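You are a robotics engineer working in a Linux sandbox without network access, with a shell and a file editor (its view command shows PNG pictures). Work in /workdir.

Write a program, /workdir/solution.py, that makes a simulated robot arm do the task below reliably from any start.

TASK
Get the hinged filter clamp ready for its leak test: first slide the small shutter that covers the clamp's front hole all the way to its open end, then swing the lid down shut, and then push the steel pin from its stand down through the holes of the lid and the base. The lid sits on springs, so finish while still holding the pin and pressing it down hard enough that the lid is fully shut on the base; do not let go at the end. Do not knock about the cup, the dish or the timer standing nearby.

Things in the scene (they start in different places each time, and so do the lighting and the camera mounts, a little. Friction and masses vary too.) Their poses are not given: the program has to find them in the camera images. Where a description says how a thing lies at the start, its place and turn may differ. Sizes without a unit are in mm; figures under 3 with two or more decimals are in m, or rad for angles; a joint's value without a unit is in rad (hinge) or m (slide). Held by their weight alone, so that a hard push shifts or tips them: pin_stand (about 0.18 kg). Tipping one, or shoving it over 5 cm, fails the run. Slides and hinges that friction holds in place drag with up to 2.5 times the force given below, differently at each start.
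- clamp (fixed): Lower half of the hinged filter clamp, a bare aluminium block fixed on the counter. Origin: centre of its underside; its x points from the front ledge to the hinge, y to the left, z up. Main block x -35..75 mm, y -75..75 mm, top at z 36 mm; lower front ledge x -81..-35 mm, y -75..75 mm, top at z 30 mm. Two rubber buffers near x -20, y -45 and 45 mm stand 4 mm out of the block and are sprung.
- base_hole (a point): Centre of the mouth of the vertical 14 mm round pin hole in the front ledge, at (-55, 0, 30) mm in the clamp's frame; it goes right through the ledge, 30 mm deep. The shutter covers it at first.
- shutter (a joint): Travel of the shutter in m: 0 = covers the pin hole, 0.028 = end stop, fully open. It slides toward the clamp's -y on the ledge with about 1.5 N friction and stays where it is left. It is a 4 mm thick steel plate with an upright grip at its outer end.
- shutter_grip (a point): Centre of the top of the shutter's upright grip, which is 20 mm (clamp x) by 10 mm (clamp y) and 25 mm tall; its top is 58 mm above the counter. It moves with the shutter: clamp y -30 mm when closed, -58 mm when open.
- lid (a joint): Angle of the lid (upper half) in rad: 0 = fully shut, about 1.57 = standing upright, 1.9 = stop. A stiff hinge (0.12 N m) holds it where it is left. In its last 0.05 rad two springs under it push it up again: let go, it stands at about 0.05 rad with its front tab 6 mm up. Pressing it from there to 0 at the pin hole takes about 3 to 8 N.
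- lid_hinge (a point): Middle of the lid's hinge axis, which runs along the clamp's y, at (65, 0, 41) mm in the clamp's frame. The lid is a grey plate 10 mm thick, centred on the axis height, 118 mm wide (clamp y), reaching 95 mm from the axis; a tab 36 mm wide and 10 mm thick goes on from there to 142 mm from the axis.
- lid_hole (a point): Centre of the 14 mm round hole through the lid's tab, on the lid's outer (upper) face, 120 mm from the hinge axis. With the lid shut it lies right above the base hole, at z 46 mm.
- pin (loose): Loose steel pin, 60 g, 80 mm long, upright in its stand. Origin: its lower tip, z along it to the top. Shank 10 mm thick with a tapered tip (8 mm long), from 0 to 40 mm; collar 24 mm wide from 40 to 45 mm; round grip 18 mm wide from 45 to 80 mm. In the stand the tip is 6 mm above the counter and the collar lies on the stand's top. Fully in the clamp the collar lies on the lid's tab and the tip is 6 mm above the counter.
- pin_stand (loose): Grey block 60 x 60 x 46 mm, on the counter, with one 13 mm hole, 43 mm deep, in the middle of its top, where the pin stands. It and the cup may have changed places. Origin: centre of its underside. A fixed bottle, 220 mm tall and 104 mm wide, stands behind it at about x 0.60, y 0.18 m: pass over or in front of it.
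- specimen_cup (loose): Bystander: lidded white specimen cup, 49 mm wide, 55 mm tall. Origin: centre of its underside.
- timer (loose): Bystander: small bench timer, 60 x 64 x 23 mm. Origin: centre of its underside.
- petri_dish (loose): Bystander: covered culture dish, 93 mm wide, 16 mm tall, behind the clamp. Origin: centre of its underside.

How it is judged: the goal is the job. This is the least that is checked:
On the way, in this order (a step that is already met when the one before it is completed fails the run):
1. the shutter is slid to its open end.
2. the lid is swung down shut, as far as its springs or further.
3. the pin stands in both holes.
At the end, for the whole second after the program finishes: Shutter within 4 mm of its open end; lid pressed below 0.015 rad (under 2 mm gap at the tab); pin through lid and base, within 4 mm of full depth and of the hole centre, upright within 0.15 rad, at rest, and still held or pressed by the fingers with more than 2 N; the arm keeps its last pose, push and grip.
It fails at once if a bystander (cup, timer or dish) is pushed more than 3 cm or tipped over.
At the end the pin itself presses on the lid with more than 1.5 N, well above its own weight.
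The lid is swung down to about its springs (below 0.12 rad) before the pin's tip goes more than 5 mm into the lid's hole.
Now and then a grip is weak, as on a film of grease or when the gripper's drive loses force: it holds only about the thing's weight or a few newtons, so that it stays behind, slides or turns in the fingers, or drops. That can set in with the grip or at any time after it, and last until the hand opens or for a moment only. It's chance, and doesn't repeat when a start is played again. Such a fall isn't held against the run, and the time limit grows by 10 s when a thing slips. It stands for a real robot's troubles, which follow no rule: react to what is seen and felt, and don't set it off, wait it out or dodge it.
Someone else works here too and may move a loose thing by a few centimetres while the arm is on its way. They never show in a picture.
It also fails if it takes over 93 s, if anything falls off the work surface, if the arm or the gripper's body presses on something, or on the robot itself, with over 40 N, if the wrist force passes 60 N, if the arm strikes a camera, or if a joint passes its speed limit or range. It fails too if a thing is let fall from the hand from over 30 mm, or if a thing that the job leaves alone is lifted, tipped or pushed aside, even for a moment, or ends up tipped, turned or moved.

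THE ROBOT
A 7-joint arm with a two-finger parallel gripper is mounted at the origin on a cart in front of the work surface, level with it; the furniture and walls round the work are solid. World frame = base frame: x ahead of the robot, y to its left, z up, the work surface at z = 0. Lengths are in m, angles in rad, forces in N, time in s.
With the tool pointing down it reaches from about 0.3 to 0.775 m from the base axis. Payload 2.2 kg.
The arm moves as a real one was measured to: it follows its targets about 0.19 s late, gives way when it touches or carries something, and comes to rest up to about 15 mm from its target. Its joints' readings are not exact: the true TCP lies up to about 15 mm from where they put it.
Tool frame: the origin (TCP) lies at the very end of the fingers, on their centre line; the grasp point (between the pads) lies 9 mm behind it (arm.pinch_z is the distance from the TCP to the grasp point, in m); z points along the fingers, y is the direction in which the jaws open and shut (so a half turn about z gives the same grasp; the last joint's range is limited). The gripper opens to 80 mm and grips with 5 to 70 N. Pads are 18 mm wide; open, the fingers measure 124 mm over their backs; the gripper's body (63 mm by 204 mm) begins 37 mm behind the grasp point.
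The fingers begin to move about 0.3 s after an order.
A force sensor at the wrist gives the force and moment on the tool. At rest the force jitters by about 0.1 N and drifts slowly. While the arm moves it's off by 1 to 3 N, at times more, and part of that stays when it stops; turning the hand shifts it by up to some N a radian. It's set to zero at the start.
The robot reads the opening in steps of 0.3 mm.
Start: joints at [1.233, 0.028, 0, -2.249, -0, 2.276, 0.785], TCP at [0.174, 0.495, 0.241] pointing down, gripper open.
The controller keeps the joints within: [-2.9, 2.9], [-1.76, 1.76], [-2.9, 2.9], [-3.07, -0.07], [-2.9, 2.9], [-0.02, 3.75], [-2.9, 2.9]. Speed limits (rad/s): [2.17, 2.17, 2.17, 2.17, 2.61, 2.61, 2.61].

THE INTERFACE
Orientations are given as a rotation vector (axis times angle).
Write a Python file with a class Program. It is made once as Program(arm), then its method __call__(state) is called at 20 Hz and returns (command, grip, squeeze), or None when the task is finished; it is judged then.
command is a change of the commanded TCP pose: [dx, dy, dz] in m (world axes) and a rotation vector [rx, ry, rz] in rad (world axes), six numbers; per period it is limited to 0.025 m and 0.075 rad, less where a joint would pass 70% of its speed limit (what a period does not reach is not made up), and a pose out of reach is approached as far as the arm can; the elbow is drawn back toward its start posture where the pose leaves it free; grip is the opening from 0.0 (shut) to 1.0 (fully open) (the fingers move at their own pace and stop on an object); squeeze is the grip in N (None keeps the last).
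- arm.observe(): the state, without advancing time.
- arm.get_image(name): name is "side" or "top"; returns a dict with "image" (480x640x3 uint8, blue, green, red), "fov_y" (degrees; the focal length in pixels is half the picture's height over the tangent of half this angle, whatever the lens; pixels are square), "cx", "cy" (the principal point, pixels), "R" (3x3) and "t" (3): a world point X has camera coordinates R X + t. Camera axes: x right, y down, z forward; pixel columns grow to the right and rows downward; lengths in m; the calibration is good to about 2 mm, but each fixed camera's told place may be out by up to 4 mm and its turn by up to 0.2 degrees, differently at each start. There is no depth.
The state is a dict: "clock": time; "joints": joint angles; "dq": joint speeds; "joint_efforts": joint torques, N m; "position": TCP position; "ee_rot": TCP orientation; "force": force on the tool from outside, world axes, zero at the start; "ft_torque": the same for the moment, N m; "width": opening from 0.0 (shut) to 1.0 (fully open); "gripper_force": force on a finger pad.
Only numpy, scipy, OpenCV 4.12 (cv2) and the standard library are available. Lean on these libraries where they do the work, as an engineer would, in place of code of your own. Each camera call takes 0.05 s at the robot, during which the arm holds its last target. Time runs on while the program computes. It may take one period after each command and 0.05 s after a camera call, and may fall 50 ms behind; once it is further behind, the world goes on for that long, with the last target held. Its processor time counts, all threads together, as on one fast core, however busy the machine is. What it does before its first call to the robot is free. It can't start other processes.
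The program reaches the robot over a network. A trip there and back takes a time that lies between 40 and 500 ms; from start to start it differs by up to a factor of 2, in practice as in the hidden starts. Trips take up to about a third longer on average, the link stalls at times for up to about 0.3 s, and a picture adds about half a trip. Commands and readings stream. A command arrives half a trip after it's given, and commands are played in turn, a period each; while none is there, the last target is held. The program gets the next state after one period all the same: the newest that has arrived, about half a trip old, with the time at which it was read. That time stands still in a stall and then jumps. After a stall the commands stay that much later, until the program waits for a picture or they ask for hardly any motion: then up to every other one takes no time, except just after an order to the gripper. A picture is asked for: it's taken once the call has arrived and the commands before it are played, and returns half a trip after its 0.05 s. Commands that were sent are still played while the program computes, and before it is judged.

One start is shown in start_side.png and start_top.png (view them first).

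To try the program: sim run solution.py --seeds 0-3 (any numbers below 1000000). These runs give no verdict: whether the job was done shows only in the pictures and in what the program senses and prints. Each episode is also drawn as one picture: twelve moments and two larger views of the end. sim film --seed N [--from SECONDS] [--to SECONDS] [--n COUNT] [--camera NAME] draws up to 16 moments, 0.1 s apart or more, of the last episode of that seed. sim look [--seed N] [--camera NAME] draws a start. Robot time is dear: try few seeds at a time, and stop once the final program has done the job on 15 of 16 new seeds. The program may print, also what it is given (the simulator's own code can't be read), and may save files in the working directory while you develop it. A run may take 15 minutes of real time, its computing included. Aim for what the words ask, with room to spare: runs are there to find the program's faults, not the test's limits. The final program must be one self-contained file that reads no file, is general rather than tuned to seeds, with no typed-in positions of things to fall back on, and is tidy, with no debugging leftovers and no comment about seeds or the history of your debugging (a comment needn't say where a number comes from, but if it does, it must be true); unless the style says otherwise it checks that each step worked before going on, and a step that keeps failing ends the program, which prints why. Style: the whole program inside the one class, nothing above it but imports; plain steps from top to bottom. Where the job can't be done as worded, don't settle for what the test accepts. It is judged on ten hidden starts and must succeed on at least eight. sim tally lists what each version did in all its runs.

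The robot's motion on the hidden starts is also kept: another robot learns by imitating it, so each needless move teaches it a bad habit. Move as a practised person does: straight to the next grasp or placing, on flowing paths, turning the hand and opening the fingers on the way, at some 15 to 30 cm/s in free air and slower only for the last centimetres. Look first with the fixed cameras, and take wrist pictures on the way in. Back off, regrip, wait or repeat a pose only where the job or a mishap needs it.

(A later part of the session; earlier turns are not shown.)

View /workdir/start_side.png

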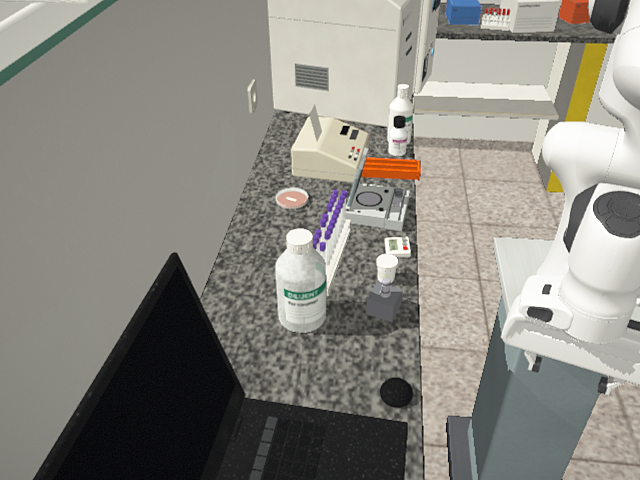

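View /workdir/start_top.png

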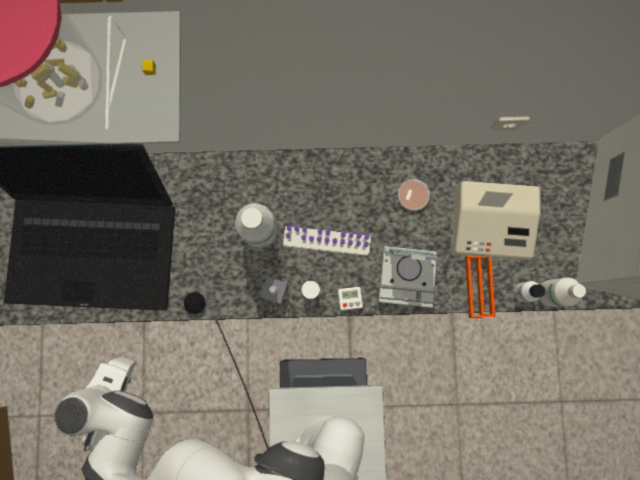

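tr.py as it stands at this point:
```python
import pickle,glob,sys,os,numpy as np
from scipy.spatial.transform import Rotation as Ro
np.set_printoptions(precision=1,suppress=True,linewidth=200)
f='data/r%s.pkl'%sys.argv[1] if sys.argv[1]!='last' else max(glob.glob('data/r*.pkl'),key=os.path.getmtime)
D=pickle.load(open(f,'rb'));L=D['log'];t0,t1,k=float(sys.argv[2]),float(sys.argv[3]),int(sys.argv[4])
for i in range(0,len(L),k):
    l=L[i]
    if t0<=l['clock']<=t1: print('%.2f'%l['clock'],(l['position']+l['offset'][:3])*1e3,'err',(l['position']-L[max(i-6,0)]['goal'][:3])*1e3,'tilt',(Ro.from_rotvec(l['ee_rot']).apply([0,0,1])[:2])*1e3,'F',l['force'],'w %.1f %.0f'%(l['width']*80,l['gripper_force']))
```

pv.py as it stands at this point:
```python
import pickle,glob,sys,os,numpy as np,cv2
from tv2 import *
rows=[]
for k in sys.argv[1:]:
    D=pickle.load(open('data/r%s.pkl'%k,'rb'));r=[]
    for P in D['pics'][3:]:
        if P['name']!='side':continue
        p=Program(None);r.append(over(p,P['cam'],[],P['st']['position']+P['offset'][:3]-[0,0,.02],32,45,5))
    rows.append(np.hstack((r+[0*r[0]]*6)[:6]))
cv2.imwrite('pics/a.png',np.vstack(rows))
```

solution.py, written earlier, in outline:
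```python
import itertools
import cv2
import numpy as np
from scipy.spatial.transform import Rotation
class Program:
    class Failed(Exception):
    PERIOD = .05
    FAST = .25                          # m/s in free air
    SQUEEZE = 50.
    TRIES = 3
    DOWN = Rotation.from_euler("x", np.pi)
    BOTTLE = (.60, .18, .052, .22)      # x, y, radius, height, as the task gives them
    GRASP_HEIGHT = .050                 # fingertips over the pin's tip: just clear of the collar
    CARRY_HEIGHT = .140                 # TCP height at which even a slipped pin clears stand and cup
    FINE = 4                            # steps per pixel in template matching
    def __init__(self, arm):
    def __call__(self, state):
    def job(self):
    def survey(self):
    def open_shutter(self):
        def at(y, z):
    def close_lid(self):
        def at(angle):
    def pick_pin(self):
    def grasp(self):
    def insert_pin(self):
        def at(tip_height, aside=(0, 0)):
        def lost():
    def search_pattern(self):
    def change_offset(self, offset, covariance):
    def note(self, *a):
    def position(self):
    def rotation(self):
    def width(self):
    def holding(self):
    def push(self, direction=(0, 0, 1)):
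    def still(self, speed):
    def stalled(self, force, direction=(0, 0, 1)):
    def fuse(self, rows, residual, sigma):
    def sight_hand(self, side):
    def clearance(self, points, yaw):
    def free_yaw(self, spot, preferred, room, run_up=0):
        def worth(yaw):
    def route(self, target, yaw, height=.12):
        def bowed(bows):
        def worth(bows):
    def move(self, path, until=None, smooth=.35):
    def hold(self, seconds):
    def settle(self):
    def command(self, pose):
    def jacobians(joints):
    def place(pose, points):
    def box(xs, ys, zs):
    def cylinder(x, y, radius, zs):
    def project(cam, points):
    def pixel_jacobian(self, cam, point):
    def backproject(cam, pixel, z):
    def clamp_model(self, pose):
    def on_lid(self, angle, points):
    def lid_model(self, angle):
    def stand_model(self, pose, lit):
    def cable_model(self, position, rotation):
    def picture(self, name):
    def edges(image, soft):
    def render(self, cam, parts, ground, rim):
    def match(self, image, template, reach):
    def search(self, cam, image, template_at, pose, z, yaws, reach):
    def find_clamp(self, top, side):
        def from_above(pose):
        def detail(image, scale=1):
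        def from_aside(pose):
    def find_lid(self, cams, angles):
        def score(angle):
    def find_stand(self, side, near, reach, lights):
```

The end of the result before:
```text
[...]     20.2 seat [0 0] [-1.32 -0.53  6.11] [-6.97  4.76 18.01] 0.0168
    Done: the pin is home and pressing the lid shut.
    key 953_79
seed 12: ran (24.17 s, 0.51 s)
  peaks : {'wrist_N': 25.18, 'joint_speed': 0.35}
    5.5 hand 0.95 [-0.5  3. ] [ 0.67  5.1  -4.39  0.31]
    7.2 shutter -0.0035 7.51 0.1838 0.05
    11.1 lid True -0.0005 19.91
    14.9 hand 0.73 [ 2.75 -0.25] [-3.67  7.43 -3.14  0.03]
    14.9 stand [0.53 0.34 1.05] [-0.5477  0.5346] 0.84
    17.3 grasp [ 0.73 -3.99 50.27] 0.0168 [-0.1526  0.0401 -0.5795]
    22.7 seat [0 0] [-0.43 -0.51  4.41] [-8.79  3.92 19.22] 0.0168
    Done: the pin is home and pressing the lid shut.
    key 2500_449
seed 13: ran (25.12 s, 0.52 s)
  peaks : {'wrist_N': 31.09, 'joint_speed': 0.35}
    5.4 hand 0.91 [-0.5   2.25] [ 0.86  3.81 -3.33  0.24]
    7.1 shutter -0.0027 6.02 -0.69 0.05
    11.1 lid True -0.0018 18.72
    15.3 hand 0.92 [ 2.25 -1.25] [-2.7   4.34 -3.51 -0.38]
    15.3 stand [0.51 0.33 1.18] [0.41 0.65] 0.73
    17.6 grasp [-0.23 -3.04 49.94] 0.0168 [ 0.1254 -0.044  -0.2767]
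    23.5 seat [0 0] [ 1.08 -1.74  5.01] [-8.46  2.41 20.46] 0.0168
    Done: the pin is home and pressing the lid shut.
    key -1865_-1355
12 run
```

```bash
cd /workdir; python3 tr.py -3139_296 14.6 19 2; echo; python3 tr.py -2808_734 18.4 21 2; echo; python3 tr.py -2873_814 16.8 18.2 1; python3 - <<'E'
import pickle,numpy as np
for k in ('2294_-134','-1865_-1355','-2888_-625'):
    L=pickle.load(open('data/r%s.pkl'%k,'rb'))['log'];l=max(L,key=lambda l:np.linalg.norm(l['force']));print(l['clock'],l['force'])
E
python3 pv.py -2888_-625 -3139_296 2500_449 -2873_814
```

View /workdir/pics/a.png

```text
14.67 [505.3 294.3 139. ] err [ -9.3 -10.8   4.1] tilt [-6.2  8. ] F [0.6 2.4 0.2] w 50.0 0
14.75 [508.5 305.1 137.9] err [-7.  -2.7  2.9] tilt [-8.2 11.4] F [ 0.6  2.  -0. ] w 50.0 0
14.86 [511.6 310.  136.1] err [-3.9  2.1  1.1] tilt [-8.3 13.2] F [ 0.5  1.7 -0.2] w 50.0 0
14.95 [512.9 308.9 135.6] err [-2.6  1.   0.6] tilt [-7.3 11.4] F [0.2 0.8 0.2] w 50.0 0
15.04 [513.9 307.2 135.4] err [-1.7 -0.7  0.4] tilt [-6.3  9.1] F [0.3 0.4 0.1] w 50.0 0
15.16 [510.8 298.3 135.5] err [-1. -2. -0.] tilt [-5.4  6. ] F [ 0.4  0.6 -0.4] w 50.0 0
15.65 [510.8 298.  134.9] err [-1.1 -2.3 -0.6] tilt [-1.6 -2.5] F [0.3 1.  0.1] w 50.0 0
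15.75 [510.8 297.9 135. ] err [-1.  -2.4 -0.5] tilt [-1.4 -2.6] F [0.1 1.2 0.4] w 50.0 0
15.86 [511.  297.7 135. ] err [-0.9 -2.8 -0.4] tilt [-1.1 -3. ] F [0.1 0.7 0.2] w 50.0 0
15.96 [511.7 298.2 135.3] err [-0.8 -5.   1. ] tilt [ 0.8 -3.7] F [0.3 0.6 0. ] w 50.0 0
15.98 [512.  298.7 135.3] err [ -2.5 -12.8   4.4] tilt [ 1.4 -3.8] F [0.  0.4 0. ] w 50.0 0
16.15 [514.6 308.3 132.7] err [ -3.  -15.7   6.9] tilt [ 5.  -4.4] F [-0.1  0.1  0.7] w 50.0 0
16.23 [515.5 317.4 129.6] err [ -5.2 -19.1   9.7] tilt [ 3.6 -4.7] F [-0.5  0.9  0.3] w 50.0 0
16.36 [517.2 331.2 123.7] err [ -5.4 -13.6  10.7] tilt [ 3.2 -3. ] F [-0.1  1.4  0.1] w 50.0 0
16.45 [518.7 339.2 117.9] err [-4.7 -8.3 13.2] tilt [ 2. -3.] F [0.4 1.8 0.5] w 50.0 0
16.55 [519.9 344.4 109.8] err [-3.4 -3.3 14.1] tilt [ 0.3 -2.6] F [0.3 0.8 0.3] w 50.0 0
16.65 [520.5 345.6 100. ] err [-2.9 -2.1 13.3] tilt [-1.  -1.5] F [ 1.   1.2 -0.1] w 50.0 0
16.75 [520.6 344.5  89.8] err [-2.8 -3.1 12. ] tilt [-2.  -1.6] F [ 0.3  0.8 -0.1] w 50.0 0
16.84 [520.7 343.5  80.9] err [-2.7 -4.2 12.1] tilt [-2.5 -2. ] F [-0.3  1.1  0.1] w 50.0 0
16.94 [520.4 342.7  71.8] err [-3.  -4.9 10.5] tilt [-2.5 -2.6] F [0.3 1.3 0.3] w 50.0 0
17.05 [519.7 342.3  63. ] err [-3.7 -5.3  5.9] tilt [-2.6 -3.5] F [0.7 1.3 0.2] w 50.0 0
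17.13 [519.2 342.1  57.9] err [-4.2 -5.5  1.8] tilt [-2.7 -4.8] F [-0.   0.6 -0.3] w 50.0 0
17.24 [519.1 342.   54.4] err [-4.3 -5.7 -1.6] tilt [-2.4 -6.7] F [ 0.6  0.8 -0.3] w 50.0 0
17.35 [519.3 342.   54.2] err [-4.1 -5.7 -1.8] tilt [-1.4 -8. ] F [0.3 1.  0.2] w 50.0 0
17.44 [519.5 342.1  54.4] err [-3.9 -5.5 -1.6] tilt [-0.7 -8.2] F [0.4 1.1 0.1] w 50.0 0
17.55 [519.6 342.1  54.6] err [-3.8 -5.5 -1.4] tilt [-0.1 -8.4] F [ 0.5  1.  -0.1] w 43.7 0
17.63 [519.8 342.2  55.1] err [-3.6 -5.4 -0.9] tilt [ 0.7 -8.2] F [0.4 0.7 0.1] w 36.0 0
17.75 [520.  342.9  56.1] err [-3.4 -4.7  0.1] tilt [ 1.9 -6.7] F [0.6 1.6 0.3] w 24.4 0
17.85 [523.5 351.   56. ] err [-3.6 -4.1  0.5] tilt [ 2.4 -6.2] F [ 0.5  1.5 -0.2] w 17.1 49
17.95 [523.6 350.7  55.9] err [-3.4 -4.4  0.4] tilt [ 2.5 -6.9] F [ 0.5  1.6 -0.3] w 17.1 49
18.05 [523.6 350.7  55.8] err [-3.5 -4.4  0.3] tilt [ 2.1 -6.8] F [0.6 1.6 0. ] w 17.1 49
18.15 [523.5 350.7  55.8] err [-3.5 -4.4  0.1] tilt [ 2.  -6.8] F [0.7 1.6 0.2] w 17.1 49
18.26 [523.6 350.7  55.9] err [-3.5 -4.4 -2.8] tilt [ 2.1 -6.8] F [ 0.6  1.5 -0.8] w 17.1 49
18.35 [523.5 350.6  56.8] err [ -3.6  -4.5 -11.1] tilt [ 1.3 -7.8] F [ 0.7  1.1 -1.6] w 17.1 49
18.45 [523.5 350.5  61.2] err [ -3.6  -4.7 -20.5] tilt [-0.4 -9.7] F [-0.3  1.2 -1.3] w 17.1 49
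18.55 [524.  350.2  71.3] err [ -3.1  -5.  -25.5] tilt [ -2. -12.] F [-0.2  0.6 -1.3] w 17.1 49
18.64 [524.8 350.1  84.6] err [ -2.3  -5.1 -27.1] tilt [ -2.2 -13.3] F [ 0.4  1.1 -1.1] w 17.1 49
18.74 [525.5 350.1 101.4] err [ -1.1  -3.6 -24.4] tilt [ -1.4 -13.8] F [ 0.4  1.1 -0.8] w 17.1 49
18.85 [526.2 349.7 119.4] err [  2.5   4.3 -16.2] tilt [  0.5 -13.4] F [ 0.1  1.2 -0.9] w 17.1 49
18.95 [527.7 346.9 132.4] err [10.2 19.6 -7. ] tilt [10.9 -6.2] F [1.  2.  0.6] w 17.1 49

18.46 [ 423.4 -174.4  141.3] err [-0.8 36.5  1.3] tilt [ 1.2 -2.2] F [-1.3  0.4 -0.7] w 16.8 50
18.57 [ 420.  -199.9  143.3] err [-1.2 28.4  3.3] tilt [ 8.6 -5.4] F [-0.2  0.8 -0. ] w 16.8 50
18.67 [ 419.2 -220.8  143. ] err [-0.6 15.   3. ] tilt [ 11.3 -11. ] F [ 0.2  0.  -0.7] w 16.8 50
18.77 [ 418.7 -233.7  141. ] err [-1.   3.2  1. ] tilt [  7.3 -13.6] F [-0.3 -0.3 -0.8] w 16.8 50
18.87 [ 418.9 -239.3  138.9] err [-0.8 -2.4 -0.4] tilt [  2.9 -14.6] F [-0.6  0.6 -0.6] w 16.8 50
18.97 [ 419.6 -239.8  137.2] err [-0.1 -2.9  1.8] tilt [  0.5 -14. ] F [-0.2  1.  -0.4] w 16.8 50
19.07 [ 419.8 -238.   135.2] err [ 0.1 -1.1  7.6] tilt [ -2.5 -11.2] F [-0.7  1.1 -0.3] w 16.8 50
19.17 [ 420.1 -236.8  131.5] err [ 0.4  0.1 12.4] tilt [-3.1 -9.2] F [-0.4  1.1  0.2] w 16.8 50
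19.27 [ 419.9 -236.2  125. ] err [ 0.2  0.7 12.4] tilt [-2.1 -8.8] F [-0.2  1.4 -0.4] w 16.8 50
19.37 [ 419.1 -235.9  117.1] err [-0.6  1.   9.7] tilt [-3.1 -8.5] F [-0.1  1.5 -0.3] w 16.8 50
19.47 [ 418.5 -235.9  109.7] err [-1.2  1.   7.3] tilt [-4.8 -8.2] F [-0.3  1.5 -0.3] w 16.8 50
19.57 [ 418.2 -236.   103.6] err [-1.5  0.9  6.2] tilt [-5.7 -8.1] F [-0.4  1.2 -1.3] w 16.8 50
19.67 [ 418.  -236.    98.4] err [-1.7  1.   6.3] tilt [-6.  -8.3] F [-0.4  1.4 -0. ] w 16.8 50
19.76 [ 417.9 -235.9   94. ] err [-1.8  1.   8.3] tilt [-5.8 -8.6] F [-0.5  0.9 -0.5] w 16.8 50
19.87 [ 417.9 -235.9   88.5] err [-1.8  1.  10.3] tilt [-5.1 -9.1] F [-0.4  1.2 -0.2] w 16.8 50
19.97 [ 417.7 -235.8   82.5] err [-2.   1.1 12.2] tilt [-4.4 -9.6] F [-0.6  1.  -0.1] w 16.8 50
20.07 [ 417.2 -235.6   75.4] err [-2.5  1.4 12.7] tilt [ -4.1 -10. ] F [-0.5  1.6  0.1] w 16.8 50
20.16 [ 416.8 -235.4   68.4] err [-2.9  1.5 12. ] tilt [ -4.7 -10.3] F [-0.9  1.4 -0.5] w 16.8 50
20.26 [ 417.4 -235.8   61.6] err [-2.3  1.1  9.8] tilt [ -5.3 -10.9] F [-1.4  1.5  4.6] w 16.8 50
20.37 [ 419.9 -237.4   59.1] err [ 0.2 -0.5 11.3] tilt [ -1.3 -13.1] F [-1.8  2.2  8.6] w 16.8 50
20.47 [ 420.  -237.5   58.2] err [ 0.3 -0.5 14.4] tilt [ -1.2 -11.8] F [-4.3  3.1 11.5] w 16.8 50
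20.57 [ 420.  -237.5   58.1] err [ 0.3 -0.6 18.3] tilt [ -0.3 -10.8] F [-5.7  3.6 13.7] w 16.8 50
20.66 [ 420.1 -237.5   58. ] err [ 0.4 -0.6 22.3] tilt [ 0.5 -9.9] F [-6.6  4.2 15.9] w 16.8 50

16.82 [487.8 221.2  55.3] err [-1.7 -1.6 -0.7] tilt [-5.1  3.8] F [0.2 0.9 0. ] w 28.7 0
16.87 [488.  221.3  55.6] err [-1.6 -1.5 -0.4] tilt [-4.1  3.6] F [0.7 1.3 0.8] w 23.6 0
16.90 [488.1 221.5  55.9] err [-1.5 -1.3 -0.1] tilt [-3.4  3.5] F [0.3 0.9 0.4] w 20.4 0
16.97 [490.9 225.4  56. ] err [-1.4 -1.   0.3] tilt [-2.4  3.1] F [ 0.2  0.2 -0.3] w 16.8 50
17.02 [490.9 225.3  56. ] err [-1.4 -1.   0.3] tilt [-2.2  2.4] F [ 0.1  0.4 -0.4] w 16.8 50
17.06 [490.9 225.1  56. ] err [-1.3 -1.2  0.2] tilt [-2.   1.8] F [ 0.1  0.5 -0.2] w 16.8 50
17.11 [491.  225.   55.9] err [-1.3 -1.3  0.2] tilt [-1.8  1.2] F [ 0.4  1.  -0.4] w 16.8 50
17.17 [491.  224.9  55.9] err [-1.3 -1.4  0.2] tilt [-1.6  0.6] F [-0.   0.5 -0.1] w 17.6 7
17.22 [491.  224.9  55.9] err [-1.3 -1.5  0.2] tilt [-1.4  0.1] F [0.2 0.8 0. ] w 17.9 2
17.27 [491.  224.9  55.9] err [-1.2 -1.4  0. ] tilt [-1.2 -0.4] F [-0.1  0.8 -0.1] w 17.9 1
17.31 [491.1 224.9  56. ] err [-1.2 -1.4 -0.8] tilt [-0.8 -0.7] F [-0.1  0.5 -0.3] w 17.9 1
17.35 [491.1 224.9  56.3] err [-1.2 -1.4 -2.6] tilt [-0.6 -1.2] F [ 0.3  0.6 -0.2] w 17.9 1
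17.40 [491.  224.8  57.1] err [-1.2 -1.5 -5.6] tilt [-1.2 -2.4] F [ 0.3  0.6 -0.4] w 17.9 1
17.47 [491.  224.8  59.6] err [-1.3 -1.6 -8.5] tilt [-2.2 -4.2] F [ 0.5  0.5 -0.9] w 17.9 1
17.51 [491.  224.7  62.2] err [ -1.2  -1.6 -12.4] tilt [-2.8 -5.7] F [ 0.5  1.2 -1.3] w 17.9 1
17.55 [491.2 224.7  65.8] err [ -1.   -1.7 -16.1] tilt [-3.5 -7.1] F [ 0.4  1.  -1.4] w 17.9 1
17.62 [491.7 224.5  73.5] err [ -0.5  -1.9 -16. ] tilt [-4.2 -9. ] F [-0.1  0.3 -1.5] w 17.9 1
17.66 [492.1 224.4  79.2] err [ -0.2  -2.  -17.7] tilt [ -4.4 -10.1] F [-0.7  0.4 -0.8] w 17.9 1
17.70 [492.5 224.2  85.6] err [  0.3  -2.2 -18.9] tilt [ -4.4 -11. ] F [-0.6  0.2 -0.5] w 17.6 1
17.76 [493.1 223.9  95.1] err [  0.8  -2.4 -16.9] tilt [ -4.1 -12. ] F [-0.2 -0.1 -0. ] w 7.3 0
17.81 [493.4 223.7 103.5] err [  1.2  -2.4 -15.8] tilt [ -3.6 -12.7] F [0.4 0.3 0.3] w 2.5 0
17.86 [493.7 223.3 111.8] err [  1.8  -1.6 -14.2] tilt [ -2.9 -13.2] F [ 0.4  0.8 -0.2] w 1.0 0
17.91 [494.1 222.5 119.8] err [  2.9   0.7 -11.9] tilt [ -2.2 -13.4] F [ 0.9 -0.1 -0. ] w 0.5 0
17.96 [494.4 220.9 127.1] err [ 4.5  4.6 -8.8] tilt [ -0.3 -12.8] F [0.6 1.  1. ] w 0.5 0
18.01 [495.  218.2 133. ] err [ 7.  10.1 -5.3] tilt [ 6.2 -9.4] F [0.8 0.7 1.2] w 0.5 0
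18.07 [494.6 213.9 137.7] err [ 6.7  6.1 -0.7] tilt [11.3 -7.4] F [0.4 0.4 1. ] w 0.5 0
18.11 [493.6 210.9 139.6] err [6.1 4.5 0.9] tilt [12.6 -6.9] F [ 0.  -0.1  0.5] w 0.5 0
18.17 [491.8 206.9 140.9] err [5.1 3.9 1.5] tilt [12. -7.] F [ 0.2 -0.   0. ] w 0.5 0
20.5833 [-8.93834566  4.66890988 23.06383485]
11.3667 [-5.9950455   4.56138565 20.34524759]
10.9583 [-7.03813401  4.2971178  21.55570772]
```

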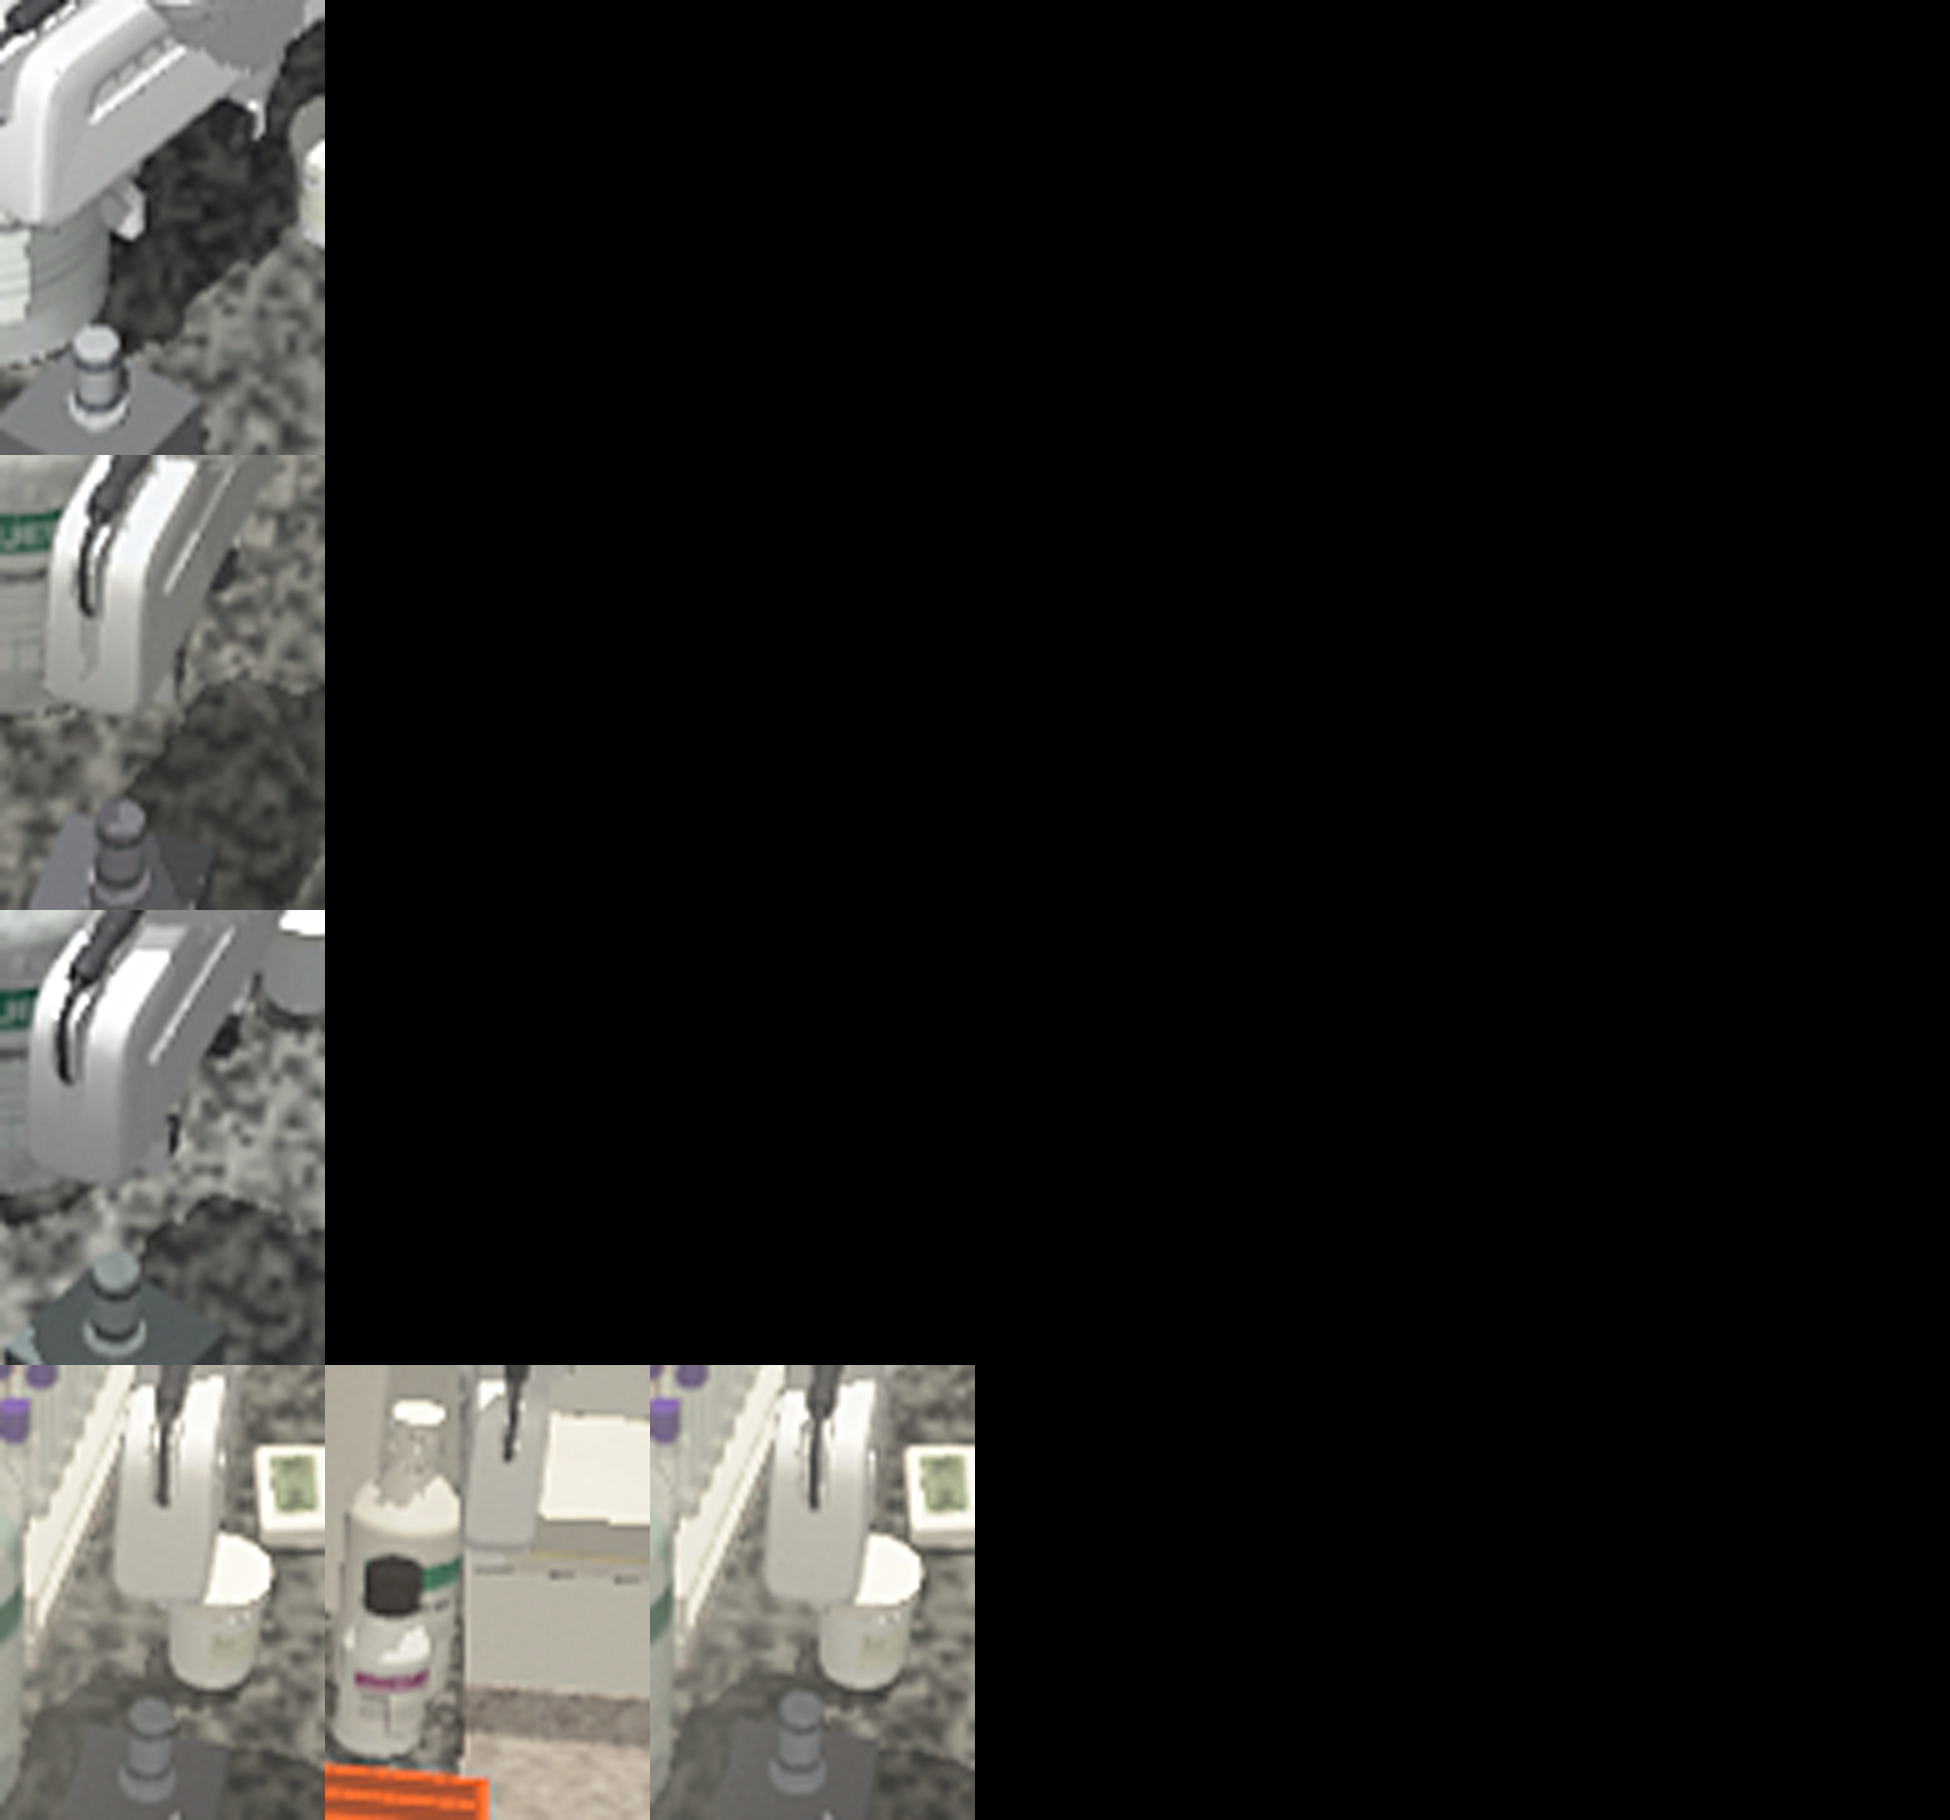

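```bash
cd /workdir; python3 - <<'E'
import pickle,numpy as np,glob
from solution import *
np.set_printoptions(precision=1,suppress=True,linewidth=200)
L=pickle.load(open('data/r-2808_734.pkl','rb'))['log']
print([round(l['gripper_force']) for l in L if l['clock']>16])
for l in L:
    if 10.3<l['clock']<11.3: print(round(l['clock'],2),l['position']*1e3,l['force'])
def C(q):
    J,F=Program.jacobians(q);K=np.diag([40,30,50,25,35,25,10])+F.T@np.diag([400]*3+[15]*3)@F
    return J@np.linalg.solve(K,J.T)
c=C(L[-1]['joints']);print(c[:3,:3]*1e3, np.linalg.inv(c)[:3,2]*.022,(c[:,2]*1e3))
L=pickle.load(open('data/r-3139_296.pkl','rb'))['log']
for a,b in zip(L[::2],L[2::2]):
    if 15.7<a['clock']<17.6: print(round(a['clock'],2),(b['joints']-a['joints'])*1e4,np.linalg.pinv(Program.jacobians(a['joints'])[0])@(b['goal']-a['goal'])*1e4,(a['sent']-a['goal'][:3])*1e3)
E
grep -A12 'seed 8: ran' all.txt | head -1; ls -t pics | grep _8; sim film --seed 8 --from 20 --to 22 --n 4
```

```text
[0, 0, 0, 32, 50, 50, 50, 50, 50, 50, 50, 16, 5, 4, 50, 50, 50, 50, 50, 50, 50, 50, 50, 50, 50, 50, 50, 50, 50, 50, 50, 50, 50, 50, 50, 50, 50, 50, 50, 50, 50, 50, 50, 50, 50, 50, 50, 50, 50, 50, 50, 50, 50, 50, 50, 50, 50, 50, 50, 50, 50, 50, 50, 50, 50, 50, 50, 50, 50, 50, 50, 50, 50, 50, 50, 50, 50, 50, 50, 50, 50, 50, 50, 50, 50, 50, 50, 50, 50, 50, 50, 50, 50, 50]
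10.34 [ 455.7 -229.4   79.4] [2.5 2.4 1.6]
10.39 [ 453.1 -230.1   73.1] [2.1 3.3 1.7]
10.43 [ 451.3 -230.5   68.1] [1.8 2.5 1.9]
10.49 [ 449.2 -231.1   61.7] [1.  2.2 1.1]
10.54 [ 448.  -231.5   56.8] [1.4 2.4 1.7]
10.59 [ 447.3 -231.8   52.8] [1.8 4.1 6.6]
10.64 [ 447.1 -231.7   50.4] [0.2 3.8 9.6]
10.69 [ 447.1 -231.7   49.6] [-1.5  4.3 10.9]
10.74 [ 447.1 -231.7   49.5] [-1.8  4.  10.6]
10.78 [ 447.1 -231.7   49.5] [-1.9  4.3 11.5]
10.84 [ 447.1 -231.7   49.4] [-2.4  4.3 12.3]
10.89 [ 447.1 -231.7   49.3] [-4.7  5.5 16.1]
10.94 [ 447.1 -231.7   49.2] [-4.8  5.5 17.5]
10.97 [ 447.1 -231.7   49.2] [-5.2  5.6 18.6]
11.02 [ 447.1 -231.7   49.2] [-5.8  6.4 20.3]
11.02 [ 447.1 -231.7   49.2] [-5.8  6.4 20.3]
11.02 [ 447.1 -231.7   49.2] [-5.8  6.4 20.3]
11.02 [ 447.1 -231.7   49.2] [-5.8  6.4 20.3]
11.24 [ 447.1 -231.7   49.2] [-6.3  6.2 20.5]
11.29 [ 447.1 -231.7   49.2] [-6.2  6.1 20.7]
[[ 2.2 -0.   0.6]
 [-0.   2.2 -0.3]
 [ 0.6 -0.3  1.6]] [-1.8  1.8 17.7] [ 0.6 -0.3  1.6 -0.9 -2.4 -0. ]
15.75 [ 10.3  -0.6 -13.7   1.5  -0.   -0.   -4.8] [165.4 317.    3.9 342.4 -80.9 -34.3 205.7] [ 2.8  3.6 -2.4]
15.86 [ 46.3   7.3 -42.3  23.3  -0.   -0.1  -1.7] [166.5 328.9   2.1 340.9 -84.  -21.2 207.9] [ 0.7  2.1 -1.4]
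15.96 [ 20.    9.6 -14.8  15.4   0.   -0.    0. ] [115.2 272.9  -7.8 217.6 -71.3  48.4 146.9] [ 0.7  2.1 -1.4]
15.98 [ 265.9  203.  -140.1  250.3    0.   -13.2  139.1] [ 51.3 202.  -21.   60.9 -56.5 137.   70.9] [ 4.1  4.5 -3.1]
16.15 [178.5 193.3 -51.3 227.1  -0.1 -46.2 119.5] [ 20.8 168.2 -25.8  -9.6 -45.6 175.4  33.2] [ 4.3  4.1 -3.1]
16.23 [244.9 317.8 -63.6 343.1   0.1 -19.5 161.4] [ 18.3 165.1 -25.6 -12.7 -42.6 175.9  28.9] [ 3.2  2.8 -3.3]
16.36 [158.1 243.2 -58.7 232.8   0.    2.   85.5] [ 17.9 164.7 -25.   -8.6 -39.2 171.7  26.2] [ 1.5  1.8 -3.5]
16.45 [107.7 248.8 -50.7 173.4   0.   64.3   3.6] [ 17.4 163.7 -24.3  -4.6 -36.4 167.   24.2] [ 0.3  1.1 -3.7]
16.55 [ 48.9 212.1 -46.7  56.9  -0.  152.2   0. ] [ 14.8 140.6 -20.5   0.8 -29.2 138.8  19.2] [-0.2  0.8 -3.7]
16.65 [ 37.4 186.  -63.2   0.5  -0.  178.9  -0. ] [  8.3  79.  -11.5   3.6 -15.5  74.9  10.1] [ 0.1  0.9 -3.7]
16.75 [ 38.4 161.3 -61.4  -0.    0.  158.8  -0.1] [ 2.1 20.  -2.9  1.7 -3.7 18.2  2.4] [ 0.4  1.  -3.6]
16.84 [ 50.3 164.9 -65.8  -0.   -0.1 165.3   0.1] [ 0.1  0.8 -0.1  0.1 -0.1  0.7  0.1] [ 0.2  0.8 -3.4]
16.94 [ 59.5 158.6 -66.8   0.1   0.1 156.3  -0. ] [0. 0. 0. 0. 0. 0. 0.] [-1.1 -0.2 -1.4]
17.05 [ 43.5  94.8 -45.5   5.9  -0.   83.3  -0. ] [0. 0. 0. 0. 0. 0. 0.] [-2.5 -1.2  0.7]
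17.13 [ 48.9  67.2 -49.9  13.1   0.1  48.9   0. ] [0. 0. 0. 0. 0. 0. 0.] [-3.7 -2.1  2.7]
17.24 [ 41.1   4.4 -41.2   4.7  12.1   4.9  -4.6] [0. 0. 0. 0. 0. 0. 0.] [-4.1 -2.5  3.8]
17.35 [ 30.9  -0.  -30.2   5.9  20.5   1.1 -11.9] [0. 0. 0. 0. 0. 0. 0.] [-4.1 -2.5  3.8]
17.44 [ 35.5  -5.6 -35.8   0.1  27.6   0.7 -17.6] [0. 0. 0. 0. 0. 0. 0.] [-4.1 -2.5  3.8]
17.55 [ 26.5 -10.  -27.5   0.   24.   -0.  -15.7] [0. 0. 0. 0. 0. 0. 0.] [-4.1 -2.5  3.8]
seed 8: ran (22.19 s, 0.44 s of it while the program computed)
film_58_8.png
picture: /workdir/pics/part_0_8.png
```

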